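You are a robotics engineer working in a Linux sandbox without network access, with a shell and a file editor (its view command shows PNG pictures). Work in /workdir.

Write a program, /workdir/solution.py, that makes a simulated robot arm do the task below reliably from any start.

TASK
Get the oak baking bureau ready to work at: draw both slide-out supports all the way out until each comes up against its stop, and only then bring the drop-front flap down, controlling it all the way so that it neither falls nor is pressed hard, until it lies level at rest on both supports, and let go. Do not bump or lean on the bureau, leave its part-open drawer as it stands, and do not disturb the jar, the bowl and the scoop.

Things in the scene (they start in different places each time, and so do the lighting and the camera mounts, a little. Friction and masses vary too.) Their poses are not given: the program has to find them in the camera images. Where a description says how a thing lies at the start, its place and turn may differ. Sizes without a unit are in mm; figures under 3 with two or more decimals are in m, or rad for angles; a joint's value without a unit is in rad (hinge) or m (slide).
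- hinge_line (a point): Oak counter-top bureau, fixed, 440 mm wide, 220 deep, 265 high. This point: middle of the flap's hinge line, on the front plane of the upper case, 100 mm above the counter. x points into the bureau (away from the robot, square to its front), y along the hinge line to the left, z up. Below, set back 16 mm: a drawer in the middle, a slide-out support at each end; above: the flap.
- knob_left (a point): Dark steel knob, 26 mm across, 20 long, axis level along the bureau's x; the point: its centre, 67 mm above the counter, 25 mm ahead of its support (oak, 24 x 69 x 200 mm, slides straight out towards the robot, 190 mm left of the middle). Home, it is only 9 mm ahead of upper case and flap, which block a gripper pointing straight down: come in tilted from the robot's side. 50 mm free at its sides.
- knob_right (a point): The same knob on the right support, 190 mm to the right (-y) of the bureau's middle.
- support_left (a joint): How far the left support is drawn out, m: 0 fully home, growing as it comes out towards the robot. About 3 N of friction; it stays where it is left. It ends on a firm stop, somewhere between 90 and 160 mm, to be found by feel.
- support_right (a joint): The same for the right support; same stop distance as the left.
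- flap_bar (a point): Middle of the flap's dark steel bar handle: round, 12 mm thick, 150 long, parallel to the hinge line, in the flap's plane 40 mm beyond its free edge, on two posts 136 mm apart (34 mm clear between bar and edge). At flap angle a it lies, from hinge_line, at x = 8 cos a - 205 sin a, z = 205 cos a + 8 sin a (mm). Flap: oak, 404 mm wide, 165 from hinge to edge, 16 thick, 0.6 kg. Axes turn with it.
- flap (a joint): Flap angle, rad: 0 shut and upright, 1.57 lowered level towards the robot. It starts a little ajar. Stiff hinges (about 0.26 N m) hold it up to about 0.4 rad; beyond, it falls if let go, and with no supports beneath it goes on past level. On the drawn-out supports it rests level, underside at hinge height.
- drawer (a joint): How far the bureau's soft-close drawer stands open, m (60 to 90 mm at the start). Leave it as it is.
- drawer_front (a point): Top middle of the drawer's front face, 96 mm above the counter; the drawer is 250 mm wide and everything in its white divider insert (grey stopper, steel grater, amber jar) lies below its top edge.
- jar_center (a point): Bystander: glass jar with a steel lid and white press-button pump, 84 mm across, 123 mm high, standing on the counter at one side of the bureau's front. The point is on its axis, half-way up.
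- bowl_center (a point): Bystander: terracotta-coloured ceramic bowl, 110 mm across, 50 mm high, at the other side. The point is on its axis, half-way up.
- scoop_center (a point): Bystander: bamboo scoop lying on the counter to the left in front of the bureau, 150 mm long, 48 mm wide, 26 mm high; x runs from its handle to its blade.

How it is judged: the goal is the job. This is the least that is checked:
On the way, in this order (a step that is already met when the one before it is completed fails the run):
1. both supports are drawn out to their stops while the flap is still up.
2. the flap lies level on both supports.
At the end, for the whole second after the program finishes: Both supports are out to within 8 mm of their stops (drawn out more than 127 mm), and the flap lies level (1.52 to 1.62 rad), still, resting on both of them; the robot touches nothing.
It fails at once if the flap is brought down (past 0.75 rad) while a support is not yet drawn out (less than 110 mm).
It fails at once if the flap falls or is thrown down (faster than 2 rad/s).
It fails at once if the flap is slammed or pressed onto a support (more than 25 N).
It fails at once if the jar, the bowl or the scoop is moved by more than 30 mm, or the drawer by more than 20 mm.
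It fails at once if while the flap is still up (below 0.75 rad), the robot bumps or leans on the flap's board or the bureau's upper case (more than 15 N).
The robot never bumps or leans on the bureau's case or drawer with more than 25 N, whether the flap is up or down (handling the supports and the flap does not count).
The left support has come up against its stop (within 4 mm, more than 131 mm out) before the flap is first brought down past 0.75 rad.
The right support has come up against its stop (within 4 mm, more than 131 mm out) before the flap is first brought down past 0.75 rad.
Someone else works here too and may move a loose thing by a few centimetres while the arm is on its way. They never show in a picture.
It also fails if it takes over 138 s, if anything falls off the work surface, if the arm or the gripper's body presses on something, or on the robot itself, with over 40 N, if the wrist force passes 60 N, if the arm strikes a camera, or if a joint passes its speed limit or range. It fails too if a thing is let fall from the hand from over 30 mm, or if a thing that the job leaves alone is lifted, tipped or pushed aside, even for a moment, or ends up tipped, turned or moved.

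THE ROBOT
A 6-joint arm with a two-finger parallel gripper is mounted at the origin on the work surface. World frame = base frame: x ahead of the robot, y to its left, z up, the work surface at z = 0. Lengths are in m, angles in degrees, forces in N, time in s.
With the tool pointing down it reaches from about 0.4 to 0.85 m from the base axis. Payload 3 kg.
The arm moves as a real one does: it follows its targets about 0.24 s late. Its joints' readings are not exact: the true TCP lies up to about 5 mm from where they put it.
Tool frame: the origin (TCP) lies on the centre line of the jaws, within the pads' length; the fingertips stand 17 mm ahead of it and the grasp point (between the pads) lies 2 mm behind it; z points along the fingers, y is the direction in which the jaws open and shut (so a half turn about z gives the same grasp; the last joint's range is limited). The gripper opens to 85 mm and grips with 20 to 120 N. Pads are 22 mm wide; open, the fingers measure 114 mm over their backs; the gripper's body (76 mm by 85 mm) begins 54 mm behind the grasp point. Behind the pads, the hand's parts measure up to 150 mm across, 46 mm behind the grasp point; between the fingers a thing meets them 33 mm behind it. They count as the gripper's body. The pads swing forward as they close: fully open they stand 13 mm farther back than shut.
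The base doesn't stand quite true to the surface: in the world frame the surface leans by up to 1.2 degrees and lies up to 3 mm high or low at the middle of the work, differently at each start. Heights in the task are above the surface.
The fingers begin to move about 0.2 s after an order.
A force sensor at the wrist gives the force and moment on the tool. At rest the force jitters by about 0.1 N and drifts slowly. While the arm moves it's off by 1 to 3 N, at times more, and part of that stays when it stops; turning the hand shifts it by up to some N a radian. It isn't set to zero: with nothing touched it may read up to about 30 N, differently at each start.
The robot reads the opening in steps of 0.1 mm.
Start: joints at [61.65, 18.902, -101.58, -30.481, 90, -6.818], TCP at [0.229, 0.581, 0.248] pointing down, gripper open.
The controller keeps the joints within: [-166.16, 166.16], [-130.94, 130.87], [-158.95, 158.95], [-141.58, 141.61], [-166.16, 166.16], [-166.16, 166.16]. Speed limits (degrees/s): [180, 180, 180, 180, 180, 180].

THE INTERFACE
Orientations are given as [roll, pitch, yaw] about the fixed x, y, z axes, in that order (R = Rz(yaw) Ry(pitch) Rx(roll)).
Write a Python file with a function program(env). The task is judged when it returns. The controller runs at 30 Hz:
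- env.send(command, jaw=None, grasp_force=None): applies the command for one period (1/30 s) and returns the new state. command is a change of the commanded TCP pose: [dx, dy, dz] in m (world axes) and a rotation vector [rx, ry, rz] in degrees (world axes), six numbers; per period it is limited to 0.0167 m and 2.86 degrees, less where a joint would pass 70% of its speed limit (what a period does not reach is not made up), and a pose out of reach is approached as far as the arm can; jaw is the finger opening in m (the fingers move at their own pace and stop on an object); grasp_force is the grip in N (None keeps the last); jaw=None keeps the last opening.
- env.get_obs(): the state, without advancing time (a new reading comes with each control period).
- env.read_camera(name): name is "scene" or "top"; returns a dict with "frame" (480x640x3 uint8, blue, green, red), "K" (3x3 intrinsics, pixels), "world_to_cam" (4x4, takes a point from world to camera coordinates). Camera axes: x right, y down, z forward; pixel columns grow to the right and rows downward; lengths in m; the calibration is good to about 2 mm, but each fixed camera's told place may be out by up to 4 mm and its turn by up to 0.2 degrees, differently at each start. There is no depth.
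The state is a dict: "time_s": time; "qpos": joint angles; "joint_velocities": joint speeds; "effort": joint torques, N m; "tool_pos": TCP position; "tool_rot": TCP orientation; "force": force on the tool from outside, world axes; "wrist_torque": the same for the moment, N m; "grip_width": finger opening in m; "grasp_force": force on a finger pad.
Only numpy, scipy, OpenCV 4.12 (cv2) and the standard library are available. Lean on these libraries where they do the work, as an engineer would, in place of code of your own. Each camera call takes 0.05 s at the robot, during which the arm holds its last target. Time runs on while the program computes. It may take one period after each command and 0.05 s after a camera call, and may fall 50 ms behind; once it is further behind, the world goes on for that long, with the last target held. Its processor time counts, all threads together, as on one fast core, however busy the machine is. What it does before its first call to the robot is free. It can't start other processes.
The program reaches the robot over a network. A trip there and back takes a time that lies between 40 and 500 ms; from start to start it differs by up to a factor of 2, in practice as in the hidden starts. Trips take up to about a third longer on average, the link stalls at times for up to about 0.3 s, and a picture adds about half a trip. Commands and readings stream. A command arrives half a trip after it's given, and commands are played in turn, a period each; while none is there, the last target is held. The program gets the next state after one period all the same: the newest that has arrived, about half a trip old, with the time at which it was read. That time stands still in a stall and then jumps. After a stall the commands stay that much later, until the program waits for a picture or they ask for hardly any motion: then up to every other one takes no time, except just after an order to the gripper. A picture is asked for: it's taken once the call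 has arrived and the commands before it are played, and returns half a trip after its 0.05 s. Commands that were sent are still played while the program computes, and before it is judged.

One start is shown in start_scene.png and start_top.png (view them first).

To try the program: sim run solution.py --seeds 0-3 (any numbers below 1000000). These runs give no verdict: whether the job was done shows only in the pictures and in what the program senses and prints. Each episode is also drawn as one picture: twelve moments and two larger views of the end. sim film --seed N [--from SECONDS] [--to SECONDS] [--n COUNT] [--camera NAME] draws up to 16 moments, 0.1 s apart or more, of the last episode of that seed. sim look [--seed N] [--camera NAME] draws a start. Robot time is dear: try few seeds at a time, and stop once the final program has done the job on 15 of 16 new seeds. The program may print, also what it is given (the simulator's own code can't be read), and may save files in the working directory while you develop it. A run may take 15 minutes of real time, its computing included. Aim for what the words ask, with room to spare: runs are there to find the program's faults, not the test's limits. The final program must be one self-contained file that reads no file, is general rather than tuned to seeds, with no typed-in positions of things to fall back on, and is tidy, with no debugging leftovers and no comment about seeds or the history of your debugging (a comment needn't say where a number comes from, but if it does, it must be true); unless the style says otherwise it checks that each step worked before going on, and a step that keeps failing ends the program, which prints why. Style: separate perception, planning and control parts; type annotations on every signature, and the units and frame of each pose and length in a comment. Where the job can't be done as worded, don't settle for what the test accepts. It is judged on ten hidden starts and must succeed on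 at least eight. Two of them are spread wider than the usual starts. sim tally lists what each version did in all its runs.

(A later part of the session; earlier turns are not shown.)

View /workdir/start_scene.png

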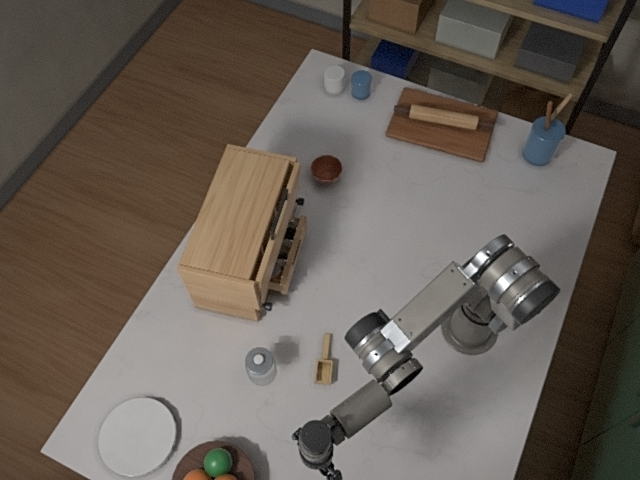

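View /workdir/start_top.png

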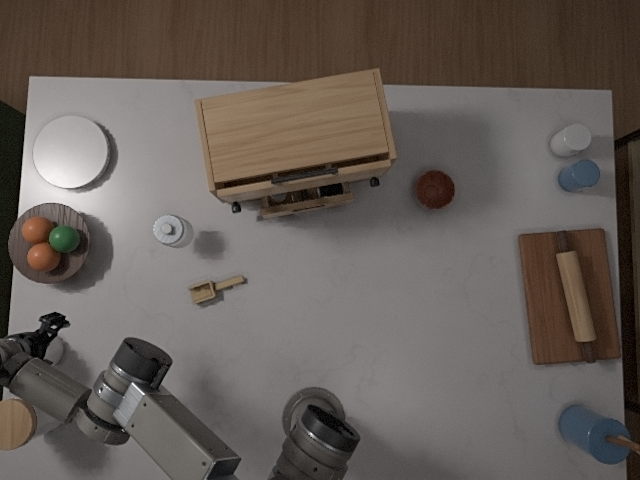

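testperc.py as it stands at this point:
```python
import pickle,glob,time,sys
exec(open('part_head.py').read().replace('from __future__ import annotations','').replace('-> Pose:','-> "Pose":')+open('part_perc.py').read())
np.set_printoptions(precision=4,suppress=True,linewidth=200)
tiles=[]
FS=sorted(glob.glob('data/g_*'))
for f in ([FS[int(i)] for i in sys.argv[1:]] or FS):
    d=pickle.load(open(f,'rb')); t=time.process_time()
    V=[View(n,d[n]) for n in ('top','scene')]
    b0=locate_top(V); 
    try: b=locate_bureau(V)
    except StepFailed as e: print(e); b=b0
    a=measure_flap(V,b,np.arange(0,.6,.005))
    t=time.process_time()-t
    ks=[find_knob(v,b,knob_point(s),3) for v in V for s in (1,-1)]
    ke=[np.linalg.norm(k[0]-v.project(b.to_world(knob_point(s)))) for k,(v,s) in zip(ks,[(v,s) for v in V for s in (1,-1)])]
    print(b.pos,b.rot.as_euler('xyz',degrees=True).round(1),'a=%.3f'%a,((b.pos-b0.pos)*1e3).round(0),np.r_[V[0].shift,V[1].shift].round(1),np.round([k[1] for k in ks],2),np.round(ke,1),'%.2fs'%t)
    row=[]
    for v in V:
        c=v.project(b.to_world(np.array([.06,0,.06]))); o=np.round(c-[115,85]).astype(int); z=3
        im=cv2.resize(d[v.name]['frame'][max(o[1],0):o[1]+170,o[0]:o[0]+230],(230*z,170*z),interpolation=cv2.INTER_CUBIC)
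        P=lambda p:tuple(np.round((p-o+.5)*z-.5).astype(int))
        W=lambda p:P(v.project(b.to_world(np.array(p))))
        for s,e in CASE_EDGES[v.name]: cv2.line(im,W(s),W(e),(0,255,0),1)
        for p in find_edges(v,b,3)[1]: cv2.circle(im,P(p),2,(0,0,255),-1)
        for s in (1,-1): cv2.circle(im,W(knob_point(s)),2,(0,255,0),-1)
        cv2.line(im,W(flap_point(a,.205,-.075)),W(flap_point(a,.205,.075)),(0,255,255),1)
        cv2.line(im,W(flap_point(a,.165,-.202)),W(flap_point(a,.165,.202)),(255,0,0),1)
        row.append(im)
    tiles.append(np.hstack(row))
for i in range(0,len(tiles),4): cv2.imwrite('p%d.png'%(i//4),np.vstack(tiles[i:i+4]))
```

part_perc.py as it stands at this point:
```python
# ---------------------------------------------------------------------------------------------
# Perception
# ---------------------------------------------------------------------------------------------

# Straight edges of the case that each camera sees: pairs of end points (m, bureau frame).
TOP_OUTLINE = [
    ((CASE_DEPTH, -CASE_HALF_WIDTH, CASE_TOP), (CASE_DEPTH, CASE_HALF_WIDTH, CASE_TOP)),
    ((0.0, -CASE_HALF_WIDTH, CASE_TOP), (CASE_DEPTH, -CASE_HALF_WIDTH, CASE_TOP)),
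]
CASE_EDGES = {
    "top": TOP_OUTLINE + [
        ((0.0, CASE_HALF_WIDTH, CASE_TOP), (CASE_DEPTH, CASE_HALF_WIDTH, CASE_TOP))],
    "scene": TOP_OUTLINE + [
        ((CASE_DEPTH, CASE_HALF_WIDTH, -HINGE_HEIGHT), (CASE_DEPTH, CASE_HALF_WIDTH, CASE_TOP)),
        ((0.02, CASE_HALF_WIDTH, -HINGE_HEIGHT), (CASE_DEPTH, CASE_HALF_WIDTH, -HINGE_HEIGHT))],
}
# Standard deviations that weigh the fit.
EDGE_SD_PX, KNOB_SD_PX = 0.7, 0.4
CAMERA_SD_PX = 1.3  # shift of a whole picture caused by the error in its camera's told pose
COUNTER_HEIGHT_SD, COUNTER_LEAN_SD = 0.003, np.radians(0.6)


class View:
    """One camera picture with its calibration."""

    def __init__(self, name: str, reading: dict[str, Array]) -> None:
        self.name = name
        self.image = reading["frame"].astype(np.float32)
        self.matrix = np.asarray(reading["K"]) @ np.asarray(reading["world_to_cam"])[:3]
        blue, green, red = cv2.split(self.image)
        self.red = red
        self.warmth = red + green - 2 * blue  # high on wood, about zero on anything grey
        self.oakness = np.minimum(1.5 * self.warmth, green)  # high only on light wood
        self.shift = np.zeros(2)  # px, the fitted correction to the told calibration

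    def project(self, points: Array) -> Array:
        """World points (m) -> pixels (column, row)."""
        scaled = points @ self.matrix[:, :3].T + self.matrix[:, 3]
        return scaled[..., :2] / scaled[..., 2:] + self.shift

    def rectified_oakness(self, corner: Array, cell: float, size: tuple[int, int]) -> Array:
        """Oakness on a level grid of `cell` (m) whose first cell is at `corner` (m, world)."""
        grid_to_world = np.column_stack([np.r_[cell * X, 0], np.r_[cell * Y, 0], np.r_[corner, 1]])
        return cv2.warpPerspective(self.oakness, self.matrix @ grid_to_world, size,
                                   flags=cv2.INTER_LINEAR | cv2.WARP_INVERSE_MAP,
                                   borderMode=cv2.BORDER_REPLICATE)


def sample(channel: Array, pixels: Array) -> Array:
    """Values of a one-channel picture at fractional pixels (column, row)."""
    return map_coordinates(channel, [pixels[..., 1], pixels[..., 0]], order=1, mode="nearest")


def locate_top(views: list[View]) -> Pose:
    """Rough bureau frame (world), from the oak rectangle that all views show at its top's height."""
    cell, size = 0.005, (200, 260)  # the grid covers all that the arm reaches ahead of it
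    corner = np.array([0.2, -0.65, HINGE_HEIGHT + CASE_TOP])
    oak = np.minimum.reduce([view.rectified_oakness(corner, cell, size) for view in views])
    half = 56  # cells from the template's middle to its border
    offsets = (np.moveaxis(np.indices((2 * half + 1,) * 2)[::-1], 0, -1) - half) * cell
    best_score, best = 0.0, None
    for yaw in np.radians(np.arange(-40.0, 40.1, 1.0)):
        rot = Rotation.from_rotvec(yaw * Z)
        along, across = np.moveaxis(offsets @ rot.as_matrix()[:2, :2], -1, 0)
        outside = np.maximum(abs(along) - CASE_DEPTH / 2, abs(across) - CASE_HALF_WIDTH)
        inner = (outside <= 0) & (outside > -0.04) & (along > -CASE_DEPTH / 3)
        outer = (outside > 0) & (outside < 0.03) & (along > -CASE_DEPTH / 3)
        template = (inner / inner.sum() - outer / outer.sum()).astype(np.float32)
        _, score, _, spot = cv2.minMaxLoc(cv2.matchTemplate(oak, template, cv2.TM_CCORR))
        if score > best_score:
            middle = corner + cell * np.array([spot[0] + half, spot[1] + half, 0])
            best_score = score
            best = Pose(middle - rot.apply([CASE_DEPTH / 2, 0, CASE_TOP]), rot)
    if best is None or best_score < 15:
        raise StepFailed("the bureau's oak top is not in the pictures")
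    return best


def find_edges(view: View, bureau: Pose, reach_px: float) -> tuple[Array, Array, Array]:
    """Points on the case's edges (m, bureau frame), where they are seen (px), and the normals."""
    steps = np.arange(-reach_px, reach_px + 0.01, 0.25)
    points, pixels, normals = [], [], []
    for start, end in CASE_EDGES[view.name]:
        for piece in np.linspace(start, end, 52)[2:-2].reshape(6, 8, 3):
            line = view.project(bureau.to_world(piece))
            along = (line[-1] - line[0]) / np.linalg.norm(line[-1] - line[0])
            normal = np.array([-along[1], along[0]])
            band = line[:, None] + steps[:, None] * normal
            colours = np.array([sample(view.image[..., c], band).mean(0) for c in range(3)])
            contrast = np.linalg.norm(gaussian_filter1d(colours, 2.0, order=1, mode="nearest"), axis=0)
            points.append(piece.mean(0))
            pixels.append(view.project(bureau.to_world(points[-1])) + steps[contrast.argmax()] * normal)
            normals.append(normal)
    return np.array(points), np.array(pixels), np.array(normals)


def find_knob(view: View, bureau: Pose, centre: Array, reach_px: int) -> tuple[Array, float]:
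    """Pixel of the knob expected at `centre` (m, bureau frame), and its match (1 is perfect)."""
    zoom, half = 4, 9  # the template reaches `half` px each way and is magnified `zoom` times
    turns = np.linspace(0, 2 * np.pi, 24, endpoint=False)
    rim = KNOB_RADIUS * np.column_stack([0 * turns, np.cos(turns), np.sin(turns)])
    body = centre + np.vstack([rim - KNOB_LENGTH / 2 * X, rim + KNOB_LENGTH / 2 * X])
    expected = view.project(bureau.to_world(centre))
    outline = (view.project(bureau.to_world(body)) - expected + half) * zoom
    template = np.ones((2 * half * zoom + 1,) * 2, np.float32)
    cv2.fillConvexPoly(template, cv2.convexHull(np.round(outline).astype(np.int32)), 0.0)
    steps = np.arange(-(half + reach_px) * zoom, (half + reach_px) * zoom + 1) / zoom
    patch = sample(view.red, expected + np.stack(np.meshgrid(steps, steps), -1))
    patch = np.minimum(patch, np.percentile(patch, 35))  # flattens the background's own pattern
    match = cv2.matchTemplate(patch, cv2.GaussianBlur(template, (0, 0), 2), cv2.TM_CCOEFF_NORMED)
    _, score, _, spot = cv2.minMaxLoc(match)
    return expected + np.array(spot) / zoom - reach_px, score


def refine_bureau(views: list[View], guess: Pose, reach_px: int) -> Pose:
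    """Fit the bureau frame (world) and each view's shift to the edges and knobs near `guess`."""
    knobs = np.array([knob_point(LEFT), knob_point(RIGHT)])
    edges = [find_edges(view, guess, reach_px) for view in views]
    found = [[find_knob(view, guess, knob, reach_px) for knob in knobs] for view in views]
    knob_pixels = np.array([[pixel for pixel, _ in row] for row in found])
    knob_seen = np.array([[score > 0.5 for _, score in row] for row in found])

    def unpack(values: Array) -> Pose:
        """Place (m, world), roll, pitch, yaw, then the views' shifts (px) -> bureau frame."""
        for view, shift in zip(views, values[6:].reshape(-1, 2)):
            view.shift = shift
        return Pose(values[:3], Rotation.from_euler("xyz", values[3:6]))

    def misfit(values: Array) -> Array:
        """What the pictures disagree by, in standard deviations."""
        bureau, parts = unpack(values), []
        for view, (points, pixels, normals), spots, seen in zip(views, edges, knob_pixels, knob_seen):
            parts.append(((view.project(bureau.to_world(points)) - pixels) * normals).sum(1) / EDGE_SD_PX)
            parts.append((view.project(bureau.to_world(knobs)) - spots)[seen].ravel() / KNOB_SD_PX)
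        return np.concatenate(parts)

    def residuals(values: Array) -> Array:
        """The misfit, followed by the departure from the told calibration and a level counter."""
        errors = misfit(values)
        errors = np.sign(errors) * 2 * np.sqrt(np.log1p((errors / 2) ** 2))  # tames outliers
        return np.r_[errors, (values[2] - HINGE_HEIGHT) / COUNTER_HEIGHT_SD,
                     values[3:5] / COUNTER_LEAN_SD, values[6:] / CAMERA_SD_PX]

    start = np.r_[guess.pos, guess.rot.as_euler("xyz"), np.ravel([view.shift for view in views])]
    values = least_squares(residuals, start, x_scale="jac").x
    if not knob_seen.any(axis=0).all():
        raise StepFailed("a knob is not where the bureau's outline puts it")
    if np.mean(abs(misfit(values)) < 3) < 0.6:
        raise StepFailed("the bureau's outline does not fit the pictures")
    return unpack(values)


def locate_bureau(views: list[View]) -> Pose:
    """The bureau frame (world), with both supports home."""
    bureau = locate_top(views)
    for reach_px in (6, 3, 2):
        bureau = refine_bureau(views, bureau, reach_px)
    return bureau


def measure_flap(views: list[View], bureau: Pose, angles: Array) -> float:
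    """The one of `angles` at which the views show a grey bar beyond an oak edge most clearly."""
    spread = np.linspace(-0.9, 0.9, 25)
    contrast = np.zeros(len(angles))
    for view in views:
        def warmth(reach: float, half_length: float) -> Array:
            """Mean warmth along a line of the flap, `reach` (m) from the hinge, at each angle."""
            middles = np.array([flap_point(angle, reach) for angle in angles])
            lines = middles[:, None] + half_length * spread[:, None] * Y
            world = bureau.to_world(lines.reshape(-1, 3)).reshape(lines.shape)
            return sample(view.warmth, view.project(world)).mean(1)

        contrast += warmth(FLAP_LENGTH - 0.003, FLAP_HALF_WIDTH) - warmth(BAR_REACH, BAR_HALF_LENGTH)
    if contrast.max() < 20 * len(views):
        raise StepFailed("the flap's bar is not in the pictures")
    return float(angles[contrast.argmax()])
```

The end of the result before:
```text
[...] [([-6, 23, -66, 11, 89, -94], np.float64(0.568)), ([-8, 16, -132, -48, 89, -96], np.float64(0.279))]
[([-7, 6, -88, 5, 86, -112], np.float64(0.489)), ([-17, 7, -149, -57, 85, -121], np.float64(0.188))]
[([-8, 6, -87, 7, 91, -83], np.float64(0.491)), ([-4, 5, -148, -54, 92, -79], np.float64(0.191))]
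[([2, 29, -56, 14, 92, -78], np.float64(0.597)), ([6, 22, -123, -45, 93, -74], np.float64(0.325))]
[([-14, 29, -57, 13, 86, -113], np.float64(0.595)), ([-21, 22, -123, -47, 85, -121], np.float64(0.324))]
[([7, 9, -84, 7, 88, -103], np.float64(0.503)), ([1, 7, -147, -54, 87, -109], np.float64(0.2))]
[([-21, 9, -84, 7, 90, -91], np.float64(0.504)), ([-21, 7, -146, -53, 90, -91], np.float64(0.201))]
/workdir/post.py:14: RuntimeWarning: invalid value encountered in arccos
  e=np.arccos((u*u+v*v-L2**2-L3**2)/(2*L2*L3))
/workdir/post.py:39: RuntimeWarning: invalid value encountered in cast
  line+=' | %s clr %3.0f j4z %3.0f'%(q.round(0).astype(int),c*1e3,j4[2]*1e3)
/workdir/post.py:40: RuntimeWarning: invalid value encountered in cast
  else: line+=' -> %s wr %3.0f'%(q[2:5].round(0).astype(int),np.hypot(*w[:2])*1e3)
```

```bash
cd /workdir; python3 - <<'E'
s=open('part_perc.py').read()
s=s.replace("EDGE_SD_PX, KNOB_SD_PX = 0.7, 0.4","EDGE_SD_PX, KNOB_SD_PX = 1.5, 0.4").replace("= 0.003, np.radians(0.6)","= 0.002, np.radians(0.6)")
s=s.replace("np.mean(abs(misfit(values)) < 3) < 0.6","np.mean(abs(misfit(values)) < 1) < 0.7")
open('part_perc.py','w').write(s)
E
cat > part_plan.py <<'E'
# ---------------------------------------------------------------------------------------------
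# Planning
# ---------------------------------------------------------------------------------------------

# The arm's dimensions (m), fitted to its joint and TCP readings. Joints 2 to 4 are parallel.
SHOULDER_HEIGHT, UPPER_ARM, FOREARM, WRIST_LINK = 0.2755, 0.3619, 0.3148, 0.232
SIDE_OFFSET, TOOL_LENGTH = 0.074, 0.210
TOOL_AT_ZERO = Rotation.from_matrix([[0, -1, 0], [0, 0, -1], [1, 0, 0]])  # with all joints at 0
JOINT_LIMITS = np.radians([166.16, 130.87, 158.95, 141.58, 166.16, 166.16])
# The housing of joint 4 comes nearest to the counter and to the arm's own column.
HOUSING_RADIUS, COLUMN_RADIUS = 0.055, 0.070

TOOL_DOWN = Rotation.from_rotvec(np.pi * X)
KNOB_ROLL = np.radians(10)  # about the knob's axis; leans the hand away from the drawer
KNOB_PINCH = np.array([-0.002, 0.0, 0.0])  # m, bureau axes: from a knob's centre to the pinch
PINCH_DEPTH = 0.006  # m, how far ahead of the TCP the pads pinch a knob
BAR_DEPTH = -0.005  # m, the same for the bar, which may creep towards the tips as it turns
FREE_TRAVEL = STOP_RANGE[0] - 0.008  # m, a support comes out this far without meeting its stop
STAND_OFF = 0.050  # m, from where an approach starts to the grasp, along the fingers
TRANSIT_HEIGHT = 0.110  # m, bureau frame: the TCP passes over the jar and the drawer at this z


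def tool_turn(bureau: Pose, tilt: float, roll: float = 0.0, spin: float = 0.0) -> Rotation:
    """Tool turn (world): down, spun about z, tilted towards the bureau, rolled about its x."""
    return bureau.rot * Rotation.from_euler("zyx", [spin, -tilt, roll]) * TOOL_DOWN


def posture_margin(tool: Pose) -> float:
    """Room the arm has at a TCP pose (world): 0 at a limit, 1 with 6 degrees or 30 mm to spare."""
    wrist = tool.to_world(-TOOL_LENGTH * Z)
    base = np.arctan2(wrist[1], wrist[0]) - np.arcsin(SIDE_OFFSET / np.hypot(*wrist[:2]))
    to_plane = Rotation.from_rotvec(-base * Z)
    link, bend, twist = (to_plane * tool.rot * TOOL_AT_ZERO.inv()).as_euler("YZY")
    out, _, height = to_plane.apply(wrist) - WRIST_LINK * np.array([np.sin(link), 0, np.cos(link)])
    up = height - SHOULDER_HEIGHT
    cos_elbow = (out**2 + up**2 - UPPER_ARM**2 - FOREARM**2) / (2 * UPPER_ARM * FOREARM)
    if abs(cos_elbow) > 1:
        return -np.inf
    elbow = np.arccos(cos_elbow)
    shoulder = np.arctan2(out, up) - np.arctan2(FOREARM * np.sin(elbow), UPPER_ARM + FOREARM * cos_elbow)
    joints = np.array([base, shoulder, -elbow, link - shoulder - elbow, bend, -twist])
    gap = min(height, np.hypot(out, max(up, 0.0)) - COLUMN_RADIUS) - HOUSING_RADIUS
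    return float(min((JOINT_LIMITS - abs(joints)).min() / np.radians(6), gap / 0.030))


def choose_tilt(tilts_deg: Array, poses_at: Callable[[float], list[Pose]], what: str) -> float:
    """The first tilt (rad) that leaves the arm full room at all its poses, else the roomiest."""
    tilts = np.radians(tilts_deg)
    margins = [min(1.0, *map(posture_margin, poses_at(tilt))) for tilt in tilts]
    if max(margins) <= 0.1:
        raise StepFailed(f"the arm has no posture in which to {what}")
    return float(tilts[np.argmax(margins)])


def backed_off(tool: Pose, distance: float) -> Pose:
    """A TCP pose (world) moved back along the fingers by `distance` (m)."""
    return Pose(tool.to_world(-distance * Z), tool.rot)


def overhead(bureau: Pose, tool: Pose, height: float = TRANSIT_HEIGHT) -> Pose:
    """A TCP pose (world) raised to at least `height` (m, bureau frame)."""
    return tool.shifted(max(0.0, height - bureau.to_local(tool.pos)[2]) * Z)


@dataclass(frozen=True)
class PullPath:
    """How the tool draws out a support.

    The hand starts well tilted, to stay clear of the flap, and rights itself as the support
    comes out, because the arm cannot hold that tilt close to its base.
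    """

    bureau: Pose
    side: int
    first_tilt: float
    last_tilt: float

    def pose(self, travel: float) -> Pose:
        """TCP pose (world) with the support drawn out by `travel` (m)."""
        tilt = np.interp(travel, [0.0, FREE_TRAVEL], [self.first_tilt, self.last_tilt])
        rot = tool_turn(self.bureau, tilt, -self.side * KNOB_ROLL)
        pinch = self.bureau.to_world(knob_point(self.side, travel) + KNOB_PINCH)
        return backed_off(Pose(pinch, rot), PINCH_DEPTH)


def plan_pull(bureau: Pose, side: int) -> PullPath:
    """The pull that starts with the most tilt, and gives up the least of it, that the arm allows."""
    def grasping(tilt: float) -> list[Pose]:
        """TCP poses (world) at both ends of the approach."""
        grasp = PullPath(bureau, side, tilt, tilt).pose(0.0)
        return [grasp, backed_off(grasp, STAND_OFF)]

    def pulling(tilt: float) -> list[Pose]:
        """TCP poses (world) along the longest pull there may be."""
        path = PullPath(bureau, side, first_tilt, tilt)
        return [path.pose(travel) for travel in np.linspace(0.02, STOP_RANGE[1], 8)]

    first_tilt = choose_tilt(np.arange(43, 27, -1), grasping, f"grasp the {SIDE_NAME[side]} knob")
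    last_tilts = np.arange(np.degrees(first_tilt), -12, -3)
    last_tilt = choose_tilt(last_tilts, pulling, f"draw out the {SIDE_NAME[side]} support")
    return PullPath(bureau, side, first_tilt, last_tilt)


@dataclass(frozen=True)
class FlapPath:
    """How the tool lowers the flap: it holds the bar from above and lets it turn in the pads."""

    bureau: Pose
    tilt: float

    def pose(self, angle: float) -> Pose:
        """TCP pose (world) with the flap at `angle`."""
        rot = tool_turn(self.bureau, self.tilt, spin=np.pi / 2)
        return backed_off(Pose(self.bureau.to_world(flap_point(angle, BAR_REACH)), rot), BAR_DEPTH)

    def outward(self, angle: float) -> Array:
        """Unit vector (world) from the hinge towards the bar."""
        return self.bureau.rot.apply([-np.sin(angle), 0.0, np.cos(angle)])


def plan_lowering(bureau: Pose) -> FlapPath:
    """The flap path with the most upright hand that the arm allows."""
    def lowering(tilt: float) -> list[Pose]:
        """TCP poses (world) along the whole arc."""
        return [FlapPath(bureau, tilt).pose(angle) for angle in np.linspace(0.0, LEVEL + 0.05, 8)]

    return FlapPath(bureau, choose_tilt(np.arange(0, -13, -2), lowering, "lower the flap"))


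E
cat > tp.py <<'E'
exec(open('part_head.py').read().replace('from __future__ import annotations','').replace('-> Pose:','-> "Pose":')+open('part_plan.py').read())
import time
B=[(.61,.117,13.5),(.597,-.067,-15),(.67,0,-2),(.63,0,0),(.57,.0,15),(.57,0,-15),(.70,.1,-10),(.7,-.1,10),(.57,.14,20),(.57,-.14,-20),(.55,0,0),(.58,.1,25),(.58,-.1,-25)]
for x,y,yaw in B:
    b=Pose(np.array([x,y,.1]),Rotation.from_euler('z',yaw,degrees=True));s=str((x,y,yaw));t=time.time()
    for side in (1,-1):
        try:
            p=plan_pull(b,side);s+=' | %.0f->%.0f m=%.2f so=%.2f'%(np.degrees(p.first_tilt),np.degrees(p.last_tilt),min(posture_margin(p.pose(t)) for t in np.linspace(0,.16,20)),posture_margin(backed_off(p.pose(0),.05)))
        except StepFailed as e:s+=' | '+str(e)
    try: f=plan_lowering(b);s+=' | flap %.0f %.2f'%(np.degrees(f.tilt),posture_margin(f.pose(1.6)))
    except StepFailed as e:s+=' | '+str(e)
    print(s,'%.2f'%(time.time()-t))
E
python3 tp.py; python3 testperc.py | cut -c1-70
```

```text
(0.61, 0.117, 13.5) | 40->25 m=1.05 so=1.34 | 43->34 m=1.32 so=2.58 | flap 0 1.48 0.08
(0.597, -0.067, -15) | 42->33 m=1.10 so=2.42 | 37->10 m=1.21 so=1.33 | flap -2 1.22 0.08
(0.67, 0, -2) | 40->34 m=1.15 so=2.46 | 42->33 m=1.15 so=2.48 | flap 0 2.96 0.09
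(0.63, 0, 0) | 40->28 m=1.12 so=2.12 | 43->31 m=1.16 so=2.15 | flap 0 1.74 0.09
(0.57, 0.0, 15) | 28->-5 m=1.17 so=1.56 | 43->43 m=2.35 so=3.85 | flap -8 1.29 0.08
(0.57, 0, -15) | 43->40 m=1.25 so=2.62 | 30->-6 m=1.33 so=1.62 | flap -6 1.06 0.08
(0.7, 0.1, -10) | 43->43 m=1.22 so=2.53 | 39->24 m=1.12 so=1.77 | flap 0 4.55 0.09
(0.7, -0.1, 10) | 38->23 m=1.05 so=1.80 | 43->43 m=2.01 so=3.42 | flap 0 4.55 0.08
(0.57, 0.14, 20) | 35->14 m=1.11 so=1.26 | 43->37 m=1.35 so=2.77 | flap -6 1.32 0.07
(0.57, -0.14, -20) | 42->30 m=1.01 so=1.72 | 38->11 m=1.10 so=1.19 | flap -4 1.04 0.07
(0.55, 0, 0) | 36->12 m=1.14 so=1.22 | 40->10 m=1.12 so=1.20 | flap -12 1.17 0.07
(0.58, 0.1, 25) | 30->-0 m=1.00 so=1.32 | 43->43 m=2.27 so=3.75 | flap -2 1.05 0.07
(0.58, -0.1, -25) | 43->40 m=1.24 so=2.58 | 32->-1 m=1.18 so=1.30 | flap -2 1.06 0.08
[0.6097 0.1179 0.0978] [ 0.2  0.2 13.4] a=0.120 [ 1. -0. -2.] [-0.5  0
[0.6512 0.0264 0.099 ] [ 0.7 -0.2  2.4] a=0.160 [ 6. -2. -1.] [-0.7 -1
[ 0.5969 -0.0667  0.0979] [  0.8  -0.  -14.9] a=0.185 [ 8. -0. -2.] [ 
[0.6059 0.0346 0.0977] [ 0.5  0.2 -4.4] a=0.155 [ 5.  0. -2.] [-0.1  0
[ 0.6467 -0.0359  0.0987] [ 0.2 -0.7  4.4] a=0.195 [ 1.  2. -1.] [ 0.3
[ 0.6624 -0.0649  0.0993] [ 0.1  0.5 -1.9] a=0.105 [ 2.  1. -1.] [ 0.7
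[0.6688 0.0002 0.0984] [-0.1  0.4 -2.1] a=0.210 [ 4.  1. -2.] [ 0.8  0
[0.6103 0.0433 0.0993] [0.1 0.7 2.5] a=0.165 [ 0. -1. -1.] [-0.3  0.6 
[0.6581 0.0393 0.0993] [ 0.7 -0.1  0.1] a=0.205 [ 3. -3. -1.] [-0.4 -0
[ 0.6345 -0.0778  0.0979] [-0.   0.4 -4.2] a=0.175 [ 4. -1. -2.] [ 0.6
[ 0.6522 -0.0613  0.0985] [ 0.5  0.3 -6.8] a=0.180 [ 1. -2. -1.] [ 0.3
[ 0.6446 -0.0306  0.0982] [-0.1 -0.  -7.4] a=0.165 [ 4.  1. -2.] [ 0.2
```

```bash
cd /workdir; cat > part_ctl.py <<'E'
# ---------------------------------------------------------------------------------------------
# Control
# ---------------------------------------------------------------------------------------------

PERIOD = 1 / 30
TRANSIT_SPEED, APPROACH_SPEED = 0.25, 0.025  # m/s, mean speeds of a move
TURN_SPEED = np.radians(40)  # rad/s
GRIP_FORCE = 20.0
KNOB_OPENING, BAR_OPENING, BAR_RELEASE = 0.050, 0.050, 0.028  # m, between the pads
TRANSIT_GUARD, APPROACH_GUARD, HOLD_GUARD = 14.0, 7.0, 30.0  # N, a force above this ends a move
YIELD_RATE, YIELD_DEADBAND = 0.0002, 1.5  # m/s per N, N: how the hand gives way to side loads
STOP_FORCE, LANDING_FORCE = 6.0, 3.5  # N, the rise that marks a support's stop, the flap's landing


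def ease(duration: float) -> Array:
    """Shares of the way, one per period, of a move that starts and ends gently."""
    count = max(2, int(np.ceil(duration / PERIOD)))
    return (1 - np.cos(np.pi * np.arange(1, count + 1) / count)) / 2


class Arm:
    """Streams TCP targets (world) to the robot and keeps its latest readings."""

    def __init__(self, env: Any) -> None:
        self.env = env
        self.state = env.get_obs()
        self.target = self.pose
        self.forces = deque([np.asarray(self.state["force"])], maxlen=30)  # N, world, newest last
        self.zero = self.forces[-1]

    @property
    def pose(self) -> Pose:
        """The latest measured TCP pose (world)."""
        return Pose(np.asarray(self.state["tool_pos"]),
                    Rotation.from_euler("xyz", self.state["tool_rot"], degrees=True))

    @property
    def force(self) -> Array:
        """Force on the tool (N, world) since the last tare, lightly smoothed."""
        return np.mean(list(self.forces)[-3:], axis=0) - self.zero

    def look(self) -> list[View]:
        """A picture from each camera."""
        return [View(name, self.env.read_camera(name)) for name in CASE_EDGES]

    def step(self, target: Pose, jaw: float | None = None) -> None:
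        """Command a TCP pose (world), and maybe an opening (m), for one period."""
        turn = (target.rot * self.target.rot.inv()).as_rotvec(degrees=True)
        self.state = self.env.send(np.r_[target.pos - self.target.pos, turn], jaw, GRIP_FORCE)
        self.target = target
        self.forces.append(np.asarray(self.state["force"]))

    def hold(self, duration: float, jaw: float | None = None) -> None:
        """Keep the target for `duration` (s)."""
        for _ in range(max(1, round(duration / PERIOD))):
            self.step(self.target, jaw)

    def settle(self) -> None:
        """Wait until the readings show the arm at rest near its target."""
        recent: deque[Array] = deque(maxlen=6)
        for _ in range(round(3.0 / PERIOD)):
            read_at = self.state["time_s"]
            self.step(self.target)
            if self.state["time_s"] > read_at:
                recent.append(self.pose.pos)
            if (len(recent) == recent.maxlen and np.ptp(recent, axis=0).max() < 0.0003
                    and np.linalg.norm(recent[-1] - self.target.pos) < 0.004):
                return
        raise StepFailed("the arm does not come to rest at its target")

    def tare(self) -> None:
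        """Take the present force, with the arm at rest and touching nothing, as zero."""
        self.zero = np.mean(list(self.forces)[-5:], axis=0)

    def guard(self, limit: float) -> None:
        """Fail if the force on the tool is above `limit` (N)."""
        if np.linalg.norm(self.force) > limit:
            raise StepFailed(f"the hand met a force of {np.linalg.norm(self.force):.0f} N")

    def move(self, goal: Pose, speed: float, limit: float = np.inf) -> None:
        """Go straight to a TCP pose (world) at a mean `speed` (m/s), under a force limit (N)."""
        start = self.target
        shift, turn = goal.pos - start.pos, (goal.rot * start.rot.inv()).as_rotvec()
        distance = np.linalg.norm(shift)
        gentle = 2.5 * np.sqrt(distance)  # s, keeps the acceleration below 0.8 m/s^2
        for share in ease(max(distance / speed, np.linalg.norm(turn) / TURN_SPEED, gentle)):
            self.step(Pose(start.pos + share * shift, Rotation.from_rotvec(share * turn) * start.rot))
            self.guard(limit)


class Hold:
    """Follows a path with a handle in the jaws, giving way to forces across the path."""

    def __init__(self, arm: Arm, path: PullPath | FlapPath, place: float) -> None:
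        self.arm, self.path = arm, path
        self.place = place  # commanded place on the path: travel (m) or flap angle (rad)
        self.offset = np.zeros(3)  # m, world: how far the hand has given way

    def step(self, place: float, jaw: float | None = None) -> None:
        """Command one period at `place` on the path."""
        load = self.path.constrained(place) @ self.arm.force
        excess = max(0.0, 1 - YIELD_DEADBAND / max(np.linalg.norm(load), 1e-9))
        self.offset += YIELD_RATE * PERIOD * excess * load
        self.place = place
        self.arm.step(self.path.pose(place).shifted(self.offset), jaw)
        self.arm.guard(HOLD_GUARD)

    def grip(self, thickness: float) -> None:
        """Close on the handle, which is `thickness` (m) across, and let the side load die away."""
        for _ in range(round(3.0 / PERIOD)):
            self.step(self.place, jaw=0.0)
        self.check_grip(thickness)

    def check_grip(self, thickness: float) -> None:
        """Fail unless the jaws stand on something `thickness` (m) across."""
        width = self.arm.state["grip_width"]
        if abs(width - thickness) > 0.004:
            raise StepFailed(f"the jaws are {width * 1000:.0f} mm apart: the handle is not held")

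    def glide(self, goal: float, duration: float) -> None:
        """Go along the path to `goal` in `duration` (s)."""
        start = self.place
        for share in ease(duration):
            self.step(start + share * (goal - start))

    def feel(self, end: float, rate: float, against: Array, rise: float) -> float:
        """Creep along the path until the force along `against` (world) rises by `rise` (N)."""
        history: list[float] = []
        while self.place < end:
            self.step(self.place + rate * PERIOD)
            history.append(self.arm.force @ against)
            if history[-1] - np.median(history[-90:]) > rise:
                return self.path.place_of(self.arm.pose.shifted(-self.offset))
        raise StepFailed("nothing was felt")


def reach_for(arm: Arm, bureau: Pose, grasp: Pose, opening: float, height: float) -> None:
    """Bring the open jaws around a handle at TCP pose `grasp` (world), passing at `height` (m)."""
    stand_off = backed_off(grasp, STAND_OFF)
    arm.hold(PERIOD, jaw=opening)
    arm.move(overhead(bureau, arm.target, height), TRANSIT_SPEED)
    arm.move(overhead(bureau, stand_off, height), TRANSIT_SPEED)
    arm.move(stand_off, TRANSIT_SPEED)
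    arm.settle()
    arm.tare()
    arm.move(grasp, APPROACH_SPEED, APPROACH_GUARD)
    arm.settle()
    arm.guard(APPROACH_GUARD)
    arm.tare()


def let_go(arm: Arm, opening: float) -> None:
    """Open the jaws to `opening` (m) and back away along the fingers."""
    arm.hold(1.2, jaw=opening)
    arm.move(backed_off(arm.target, STAND_OFF), TRANSIT_SPEED)


def draw_support(arm: Arm, bureau: Pose, side: int) -> float:
    """Draw a support out to its stop; returns its travel (m)."""
    path = plan_pull(bureau, side)
    reach_for(arm, bureau, path.pose(0.0), KNOB_OPENING, TRANSIT_HEIGHT)
    hold = Hold(arm, path, 0.0)
    hold.grip(2 * KNOB_RADIUS)
    hold.glide(FREE_TRAVEL, 4.0)
    travel = hold.feel(STOP_RANGE[1] + 0.01, 0.006, bureau.rot.apply(X), STOP_FORCE)
    hold.glide(travel, 0.2)
    hold.glide(travel, 1.0)
    hold.check_grip(2 * KNOB_RADIUS)
    print(SIDE_NAME[side], travel, hold.offset, np.degrees([path.first_tilt, path.last_tilt]), arm.state["time_s"])
    let_go(arm, KNOB_OPENING)
    return travel


def lower_flap(arm: Arm, bureau: Pose, angle: float) -> None:
    """Lower the flap from `angle` onto the supports."""
    path = plan_lowering(bureau)
    reach_for(arm, bureau, path.pose(angle), BAR_OPENING, BAR_REACH + STAND_OFF)
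    hold = Hold(arm, path, angle)
    hold.grip(2 * BAR_RADIUS)
    hold.glide(LEVEL - 0.10, 12.0)
    landed = hold.feel(LEVEL + 0.08, 0.012, bureau.rot.apply(Z), LANDING_FORCE)
    hold.glide(landed - 0.003, 0.2)
    hold.glide(landed - 0.003, 1.0)
    print("flap", landed, hold.offset, arm.state["time_s"])
    let_go(arm, BAR_RELEASE)


def program(env: Any) -> None:
    """Do the whole job; if a step keeps failing, say why and stop."""
    arm = Arm(env)
    try:
        views = arm.look()
        bureau = locate_bureau(views)
        angle = measure_flap(views, bureau, np.arange(0.0, 0.6, 0.005))
        print(bureau.pos, bureau.rot.as_euler("xyz", degrees=True), angle)
        for side in (LEFT, RIGHT):
            draw_support(arm, bureau, side)
        lower_flap(arm, bureau, angle)
        arm.settle()
        arm.look()
    except StepFailed as failure:
        print(f"Stopped: {failure}.")
E
python3 - <<'E'
s=open('part_plan.py').read()
s=s.replace("""        return backed_off(Pose(pinch, rot), PINCH_DEPTH)
""","""        return backed_off(Pose(pinch, rot), PINCH_DEPTH)

    def place_of(self, tool: Pose) -> float:
        \"\"\"The travel (m) that goes with a TCP pose (world).\"\"\"
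        pinch = self.bureau.to_local(tool.to_world(PINCH_DEPTH * Z))
        return float(KNOB_X + KNOB_PINCH[0] - pinch[0])

    def constrained(self, travel: float) -> Array:
        \"\"\"Projector (world) onto the directions in which the knob cannot move.\"\"\"
        slide = self.bureau.rot.apply(X)
        return np.eye(3) - np.outer(slide, slide)
""")
s=s.replace('''    def outward(self, angle: float) -> Array:
        """Unit vector (world) from the hinge towards the bar."""
        return self.bureau.rot.apply([-np.sin(angle), 0.0, np.cos(angle)])
''','''    def place_of(self, tool: Pose) -> float:
        """The flap angle that goes with a TCP pose (world)."""
        x, _, z = self.bureau.to_local(tool.to_world(BAR_DEPTH * Z))
        return float(np.arctan2(-x, z) + np.arctan2(FLAP_THICKNESS / 2, BAR_REACH))

    def constrained(self, angle: float) -> Array:
        """Projector (world) onto the directions in which the bar cannot move."""
        swing = self.bureau.rot.apply([np.cos(angle), 0.0, np.sin(angle)])
        return np.eye(3) - np.outer(swing, swing)
''')
open('part_plan.py','w').write(s)
E
cat > harness.txt <<'E'

import pickle as _pk, time as _tm
_prog=program
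class _Env:
    def __init__(s,e): s.e=e; s.log=[]; s.pics=[]
    def get_obs(s): s.o0=s.e.get_obs(); return s.o0
    def read_camera(s,n): r=s.e.read_camera(n); s.pics.append((len(s.log),n,r)); return r
    def send(s,c,jaw=None,grasp_force=None):
        import sys
        f=sys._getframe(1); names=[]
        while f and len(names)<6 and f.f_code.co_name!='program':
            if f.f_code.co_name!='step': names.append(f.f_code.co_name)
            f=f.f_back
        o=s.e.send(c,jaw,grasp_force); s.log.append((np.array(c),jaw,o,'<'.join(names))); return o
def program(env):
    e=_Env(env)
    try: _prog(e)
    finally:
        n='data/run_%d.pkl'%int(_tm.time()*1000); print(n)
        _pk.dump((e.o0,e.log,e.pics),open(n,'wb'))
E
cat > build.sh <<'E'
cat part_head.py part_perc.py part_plan.py part_ctl.py > solution.py; cat solution.py harness.txt > dev.py
E
sh build.sh; sim run dev.py --seeds 1
```

```text
seed 1: ran (9.17 s, 0.12 s of it while the program computed)
  peaks (forces smoothed over 0.04 s; joint_speed as a share of its limit): {'wrist_N': 49.72, 'joint_speed': 0.5}
  printed:
    [0.609687   0.11797181 0.09802188] [ 0.20831499  0.18706017 13.29384995] 0.12
    Stopped: the hand met a force of 42 N.
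    data/run_1799216180384.pkl
seed 1 drawn, picture: /workdir/pics/film_13_1.png
1 run
```

View /workdir/pics/film_13_1.png

```bash
cd /workdir; cat > show.py <<'E'
import pickle,glob,sys,numpy as np
from scipy.spatial.transform import Rotation as R
np.set_printoptions(precision=1,suppress=True,linewidth=220,formatter={'float':lambda x:'%6.1f'%x})
f=sys.argv[1]; f=sorted(glob.glob('data/run_*'))[int(f)] if not f.startswith('data') else f
o0,log,pics=pickle.load(open(f,'rb'))
t0,t1,n=float(sys.argv[2]),float(sys.argv[3]),int(sys.argv[4])
p=o0['tool_pos'].copy();F0=None
for i,(c,j,o,name) in enumerate(log):
    p=p+c[:3]
    if t0<=o['time_s']<=t1 and i%n==0:
        if F0 is None:F0=o['force']
        print('%6.2f'%o['time_s'],p*1e3,(o['tool_pos']-p)*1e3,'F',o['force']-F0,'w%.1f g%.0f'%(o['grip_width']*1e3,o['grasp_force']),o['qpos'][2:4],name[:34])
E
python3 show.py -1 4 20 3
```

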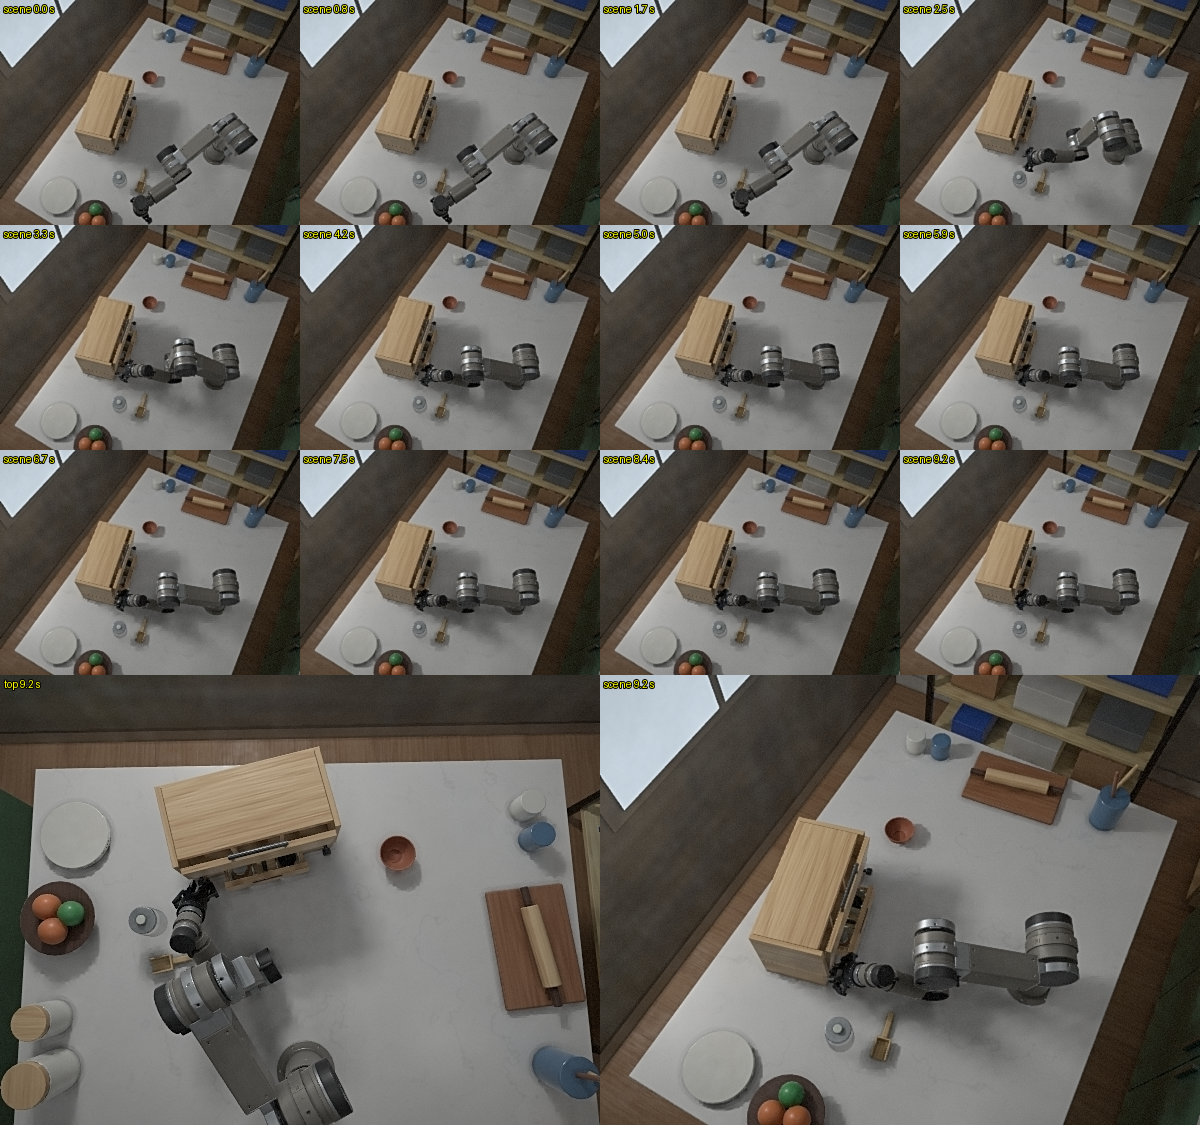

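```text
  4.08 [ 518.6  299.3  108.1] [   0.2    0.3    1.7] F [   0.0    0.0    0.0] w50.0 g0 [-122.4 -133.0] settle<reach_for<draw_support
  4.17 [ 518.6  299.3  108.1] [   0.2    0.2    1.1] F [   0.1   -0.2    0.1] w50.0 g0 [-122.4 -133.0] settle<reach_for<draw_support
  4.28 [ 518.6  299.3  108.1] [   0.2    0.2    0.9] F [   0.2   -0.2   -0.0] w50.0 g0 [-122.4 -133.1] settle<reach_for<draw_support
  4.38 [ 518.6  299.3  108.1] [   0.2    0.2    0.7] F [   0.1   -0.1    0.1] w50.0 g0 [-122.4 -133.1] settle<reach_for<draw_support
  4.48 [ 518.8  299.3  107.9] [   0.0    0.2    0.9] F [  -0.1   -0.2    0.1] w50.0 g0 [-122.4 -133.1] move<reach_for<draw_support
  4.58 [ 519.4  299.3  107.2] [  -0.6    0.1    1.5] F [   0.2   -0.2    0.0] w50.0 g0 [-122.4 -133.1] move<reach_for<draw_support
  4.68 [ 520.4  299.4  106.1] [  -1.5    0.1    2.6] F [   0.1   -0.0   -0.0] w50.0 g0 [-122.4 -133.1] move<reach_for<draw_support
  4.78 [ 521.7  299.4  104.5] [  -2.9    0.1    4.2] F [  -0.0   -0.1   -0.1] w50.0 g0 [-122.3 -133.1] move<reach_for<draw_support
  4.88 [ 523.4  299.4  102.6] [  -4.4   -0.0    6.0] F [  -0.0   -0.3    0.0] w50.0 g0 [-122.3 -133.1] move<reach_for<draw_support
  4.97 [ 525.3  299.5  100.3] [  -6.0   -0.1    7.9] F [  -0.1   -0.6    0.3] w50.0 g0 [-122.2 -133.1] move<reach_for<draw_support
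  5.08 [ 527.5  299.6   97.8] [  -7.4   -0.2    9.8] F [  -0.3   -0.2    0.2] w50.0 g0 [-122.0 -133.1] move<reach_for<draw_support
  5.17 [ 529.9  299.7   95.1] [  -8.7   -0.4   11.6] F [  -0.1   -0.4    0.6] w50.0 g0 [-121.8 -133.1] move<reach_for<draw_support
  5.28 [ 532.4  299.7   92.2] [  -9.8   -0.5   13.2] F [   0.3   -0.3    0.2] w50.0 g0 [-121.4 -133.1] move<reach_for<draw_support
  5.38 [ 534.9  299.8   89.2] [ -10.6   -0.7   14.6] F [  -0.2   -0.4   -0.3] w50.0 g0 [-121.0 -133.1] move<reach_for<draw_support
  5.48 [ 537.5  299.9   86.3] [ -11.0   -1.0   15.7] F [  -0.1   -0.2    0.3] w50.0 g0 [-120.5 -133.1] move<reach_for<draw_support
  5.58 [ 540.0  300.0   83.4] [ -11.6   -0.7   15.9] F [   0.8   -0.2    0.2] w50.0 g0 [-119.9 -132.9] move<reach_for<draw_support
  5.67 [ 542.3  300.0   80.6] [ -11.7   -0.5   15.4] F [   0.1   -0.1    0.1] w50.0 g0 [-119.3 -132.7] move<reach_for<draw_support
  5.78 [ 544.5  300.1   78.1] [ -11.5   -0.4   14.8] F [  -0.1   -0.0    0.2] w50.0 g0 [-118.7 -132.6] move<reach_for<draw_support
  5.88 [ 546.5  300.2   75.8] [ -10.8   -0.3   13.7] F [  -0.2   -0.3   -0.0] w50.0 g0 [-118.0 -132.4] move<reach_for<draw_support
  5.98 [ 548.1  300.2   73.9] [ -10.0   -0.2   12.7] F [  -1.3   -0.9    0.0] w50.0 g0 [-117.3 -132.2] move<reach_for<draw_support
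  6.08 [ 549.5  300.3   72.4] [  -9.1   -0.2   11.6] F [   0.5   -0.9    0.9] w50.0 g0 [-116.7 -132.1] move<reach_for<draw_support
  6.17 [ 550.4  300.3   71.2] [  -7.8   -0.1   10.0] F [  -0.3   -0.4    0.3] w50.0 g0 [-116.1 -132.0] move<reach_for<draw_support
  6.28 [ 551.0  300.3   70.5] [  -6.1   -0.1    8.0] F [  -0.1   -0.3   -0.0] w50.0 g0 [-115.5 -131.8] move<reach_for<draw_support
  6.38 [ 551.2  300.3   70.3] [  -4.6   -0.0    6.2] F [  -0.6    0.0   -0.0] w50.0 g0 [-115.0 -131.7] move<reach_for<draw_support
  6.47 [ 551.2  300.3   70.3] [  -3.0    0.0    4.4] F [   0.4   -0.4   -0.3] w50.0 g0 [-114.6 -131.6] settle<reach_for<draw_support
  6.58 [ 551.2  300.3   70.3] [  -1.8    0.1    2.9] F [  -0.1    0.0    0.4] w50.0 g0 [-114.2 -131.5] settle<reach_for<draw_support
  6.68 [ 551.2  300.3   70.3] [  -0.8    0.1    1.8] F [  -0.0   -0.5    0.2] w50.0 g0 [-113.9 -131.5] settle<reach_for<draw_support
  6.78 [ 551.2  300.3   70.3] [  -0.3    0.1    1.2] F [   0.1   -0.2    0.2] w50.0 g0 [-113.8 -131.4] settle<reach_for<draw_support
  6.88 [ 551.2  300.3   70.3] [  -0.0    0.1    0.8] F [   0.4   -0.1    0.3] w50.0 g0 [-113.7 -131.4] settle<reach_for<draw_support
  6.97 [ 551.2  300.3   70.3] [   0.1    0.1    0.7] F [   0.1   -0.1    0.3] w50.0 g0 [-113.7 -131.4] settle<reach_for<draw_support
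  7.08 [ 551.2  300.3   70.3] [   0.2    0.1    0.6] F [   0.4   -0.1    0.5] w50.0 g0 [-113.7 -131.4] grip<draw_support
  7.18 [ 551.2  300.3   70.3] [   0.2    0.2    0.6] F [   0.2   -0.3    0.2] w50.0 g0 [-113.7 -131.4] grip<draw_support
  7.28 [ 551.2  300.3   70.3] [   0.2    0.1    0.6] F [   0.5   -0.2    0.3] w50.0 g0 [-113.7 -131.4] grip<draw_support
  7.38 [ 551.2  300.3   70.3] [   0.2    0.2    0.6] F [   0.3   -0.2    0.4] w50.0 g0 [-113.7 -131.4] grip<draw_support
  7.47 [ 551.2  300.3   70.3] [   0.2    0.1    0.6] F [   0.4   -0.2    0.4] w49.5 g0 [-113.7 -131.4] grip<draw_support
  7.58 [ 551.3  300.3   70.3] [   1.9   -3.2    1.6] F [   4.1  -31.4   31.7] w36.1 g18 [-113.6 -131.4] grip<draw_support
```

```bash
cd /workdir; python3 show.py -1 7.3 20 1; sim film --seed 1 --from 7.2 --to 9 --n 4 --camera top
```

```text
  7.31 [ 551.2  300.3   70.3] [   0.2    0.2    0.6] F [   0.0    0.0    0.0] w50.0 g0 [-113.7 -131.4] grip<draw_support
  7.34 [ 551.2  300.3   70.3] [   0.2    0.1    0.6] F [  -0.0    0.1   -0.2] w50.0 g0 [-113.7 -131.4] grip<draw_support
  7.38 [ 551.2  300.3   70.3] [   0.2    0.2    0.6] F [  -0.0   -0.0   -0.1] w50.0 g0 [-113.7 -131.4] grip<draw_support
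  7.41 [ 551.2  300.3   70.3] [   0.2    0.1    0.6] F [  -0.0   -0.2   -0.1] w50.0 g0 [-113.7 -131.4] grip<draw_support
  7.45 [ 551.2  300.3   70.3] [   0.2    0.1    0.6] F [   0.1   -0.1   -0.2] w50.0 g0 [-113.7 -131.4] grip<draw_support
  7.47 [ 551.2  300.3   70.3] [   0.2    0.1    0.6] F [  -0.0   -0.1   -0.1] w49.5 g0 [-113.7 -131.4] grip<draw_support
  7.51 [ 551.2  300.3   70.3] [   0.2    0.1    0.6] F [  -1.0   -0.0    0.4] w45.3 g1 [-113.7 -131.4] grip<draw_support
  7.54 [ 551.2  300.3   70.3] [   0.9   -1.4    1.0] F [   2.7  -26.5   24.4] w40.7 g14 [-113.6 -131.4] grip<draw_support
  7.58 [ 551.3  300.3   70.3] [   1.9   -3.2    1.6] F [   3.8  -31.3   31.2] w36.1 g18 [-113.6 -131.4] grip<draw_support
  7.61 [ 551.3  300.2   70.5] [   2.3   -3.9    1.6] F [ -14.2  -31.5   34.0] w34.5 g16 [-113.6 -131.4] grip<draw_support
picture: /workdir/pics/part_0_1.png
```

View /workdir/pics/part_0_1.png

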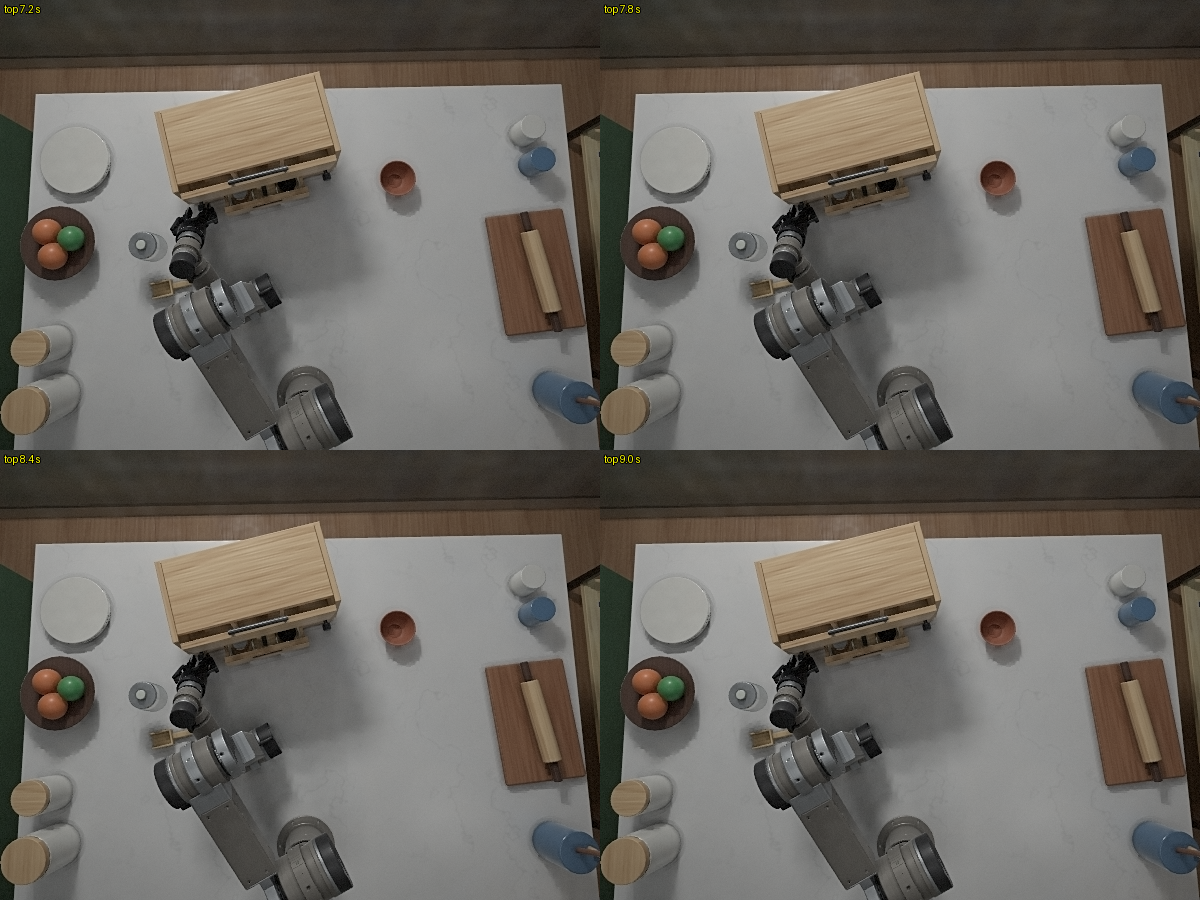

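```bash
cd /workdir; python3 - <<'E'
s=open('part_ctl.py').read()
s=s.replace("KNOB_OPENING, BAR_OPENING, BAR_RELEASE = 0.050, 0.050, 0.028","KNOB_OPENING, BAR_OPENING, BAR_RELEASE = 0.058, 0.050, 0.028")
a=s.index("    def grip(self");b=s.index("    def check_grip")
s=s[:a]+'''    def centre(self, thickness: float) -> None:
        """Close slowly until a finger touches the fixed handle, then centre the jaws on it."""
        arm = self.arm
        across = arm.target.rot.apply(Y)
        opening = arm.state["grip_width"]
        for _ in range(round(12.0 / PERIOD)):
            width, push = arm.state["grip_width"], arm.force @ across
            if abs(push) > TOUCH_FORCE:
                self.offset += np.sign(push) * max(0.0, width - thickness) / 2 * across
                print("touch", width, push, arm.force)
                arm.hold(PERIOD, jaw=width + 0.001)
                arm.move(self.path.pose(self.place).shifted(self.offset), TRANSIT_SPEED, HOLD_GUARD)
                arm.settle()
                return
            if width < thickness + 0.001:
                return
            opening = min(opening, max(opening - JAW_SPEED * PERIOD, width - JAW_LEAD))
            arm.step(arm.target, jaw=opening)
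        raise StepFailed("the jaws do not close")

    def grip(self, thickness: float) -> None:
        """Close on the handle, which is `thickness` (m) across, and let the side load die away."""
        for opening in np.arange(self.arm.state["grip_width"], thickness - 0.008, -0.015 * PERIOD):
            self.step(self.place, jaw=opening)
        for _ in range(round(1.5 / PERIOD)):
            self.step(self.place, jaw=0.0)
        self.check_grip(thickness)

'''+s[b:]
s=s.replace("    hold.grip(2 * KNOB_RADIUS)","    hold.centre(2 * KNOB_RADIUS)\n    hold.grip(2 * KNOB_RADIUS)")
s=s.replace("STOP_FORCE, LANDING_FORCE =","TOUCH_FORCE, JAW_SPEED, JAW_LEAD = 2.0, 0.010, 0.004\nSTOP_FORCE, LANDING_FORCE =")
s=s.replace("YIELD_RATE, YIELD_DEADBAND = 0.0002","YIELD_RATE, YIELD_DEADBAND = 0.0001").replace("14.0, 7.0, 30.0","14.0, 7.0, 40.0")
s=s.replace("    arm.settle()\n    arm.tare()\n    arm.move(grasp","    arm.settle()\n    arm.look()\n    arm.tare()\n    arm.move(grasp")
s=s.replace("0.006, bureau.rot.apply(X)","0.004, bureau.rot.apply(X)").replace("0.012, bureau.rot.apply(Z)","0.010, bureau.rot.apply(Z)")
open('part_ctl.py','w').write(s)
s=open('part_plan.py').read()
s=s.replace("KNOB_ROLL = np.radians(10)","KNOB_ROLL = np.radians(12)")
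open('part_plan.py','w').write(s)
E
sh build.sh; sim run dev.py --seeds 1
```

```text
seed 1: ran (33.91 s, 0.18 s of it while the program computed)
  peaks (forces smoothed over 0.04 s; joint_speed as a share of its limit): {'wrist_N': 45.48, 'joint_speed': 0.49}
  printed:
    [0.609687   0.11797181 0.09802188] [ 0.20831499  0.18706017 13.29384995] 0.12
    touch 0.044619 2.7535458675973588 [-1.16659054 -2.64905524  2.41560399]
    Stopped: the hand met a force of 41 N.
    data/run_1799216346049.pkl
seed 1 drawn, picture: /workdir/pics/film_14_1.png
1 run
```

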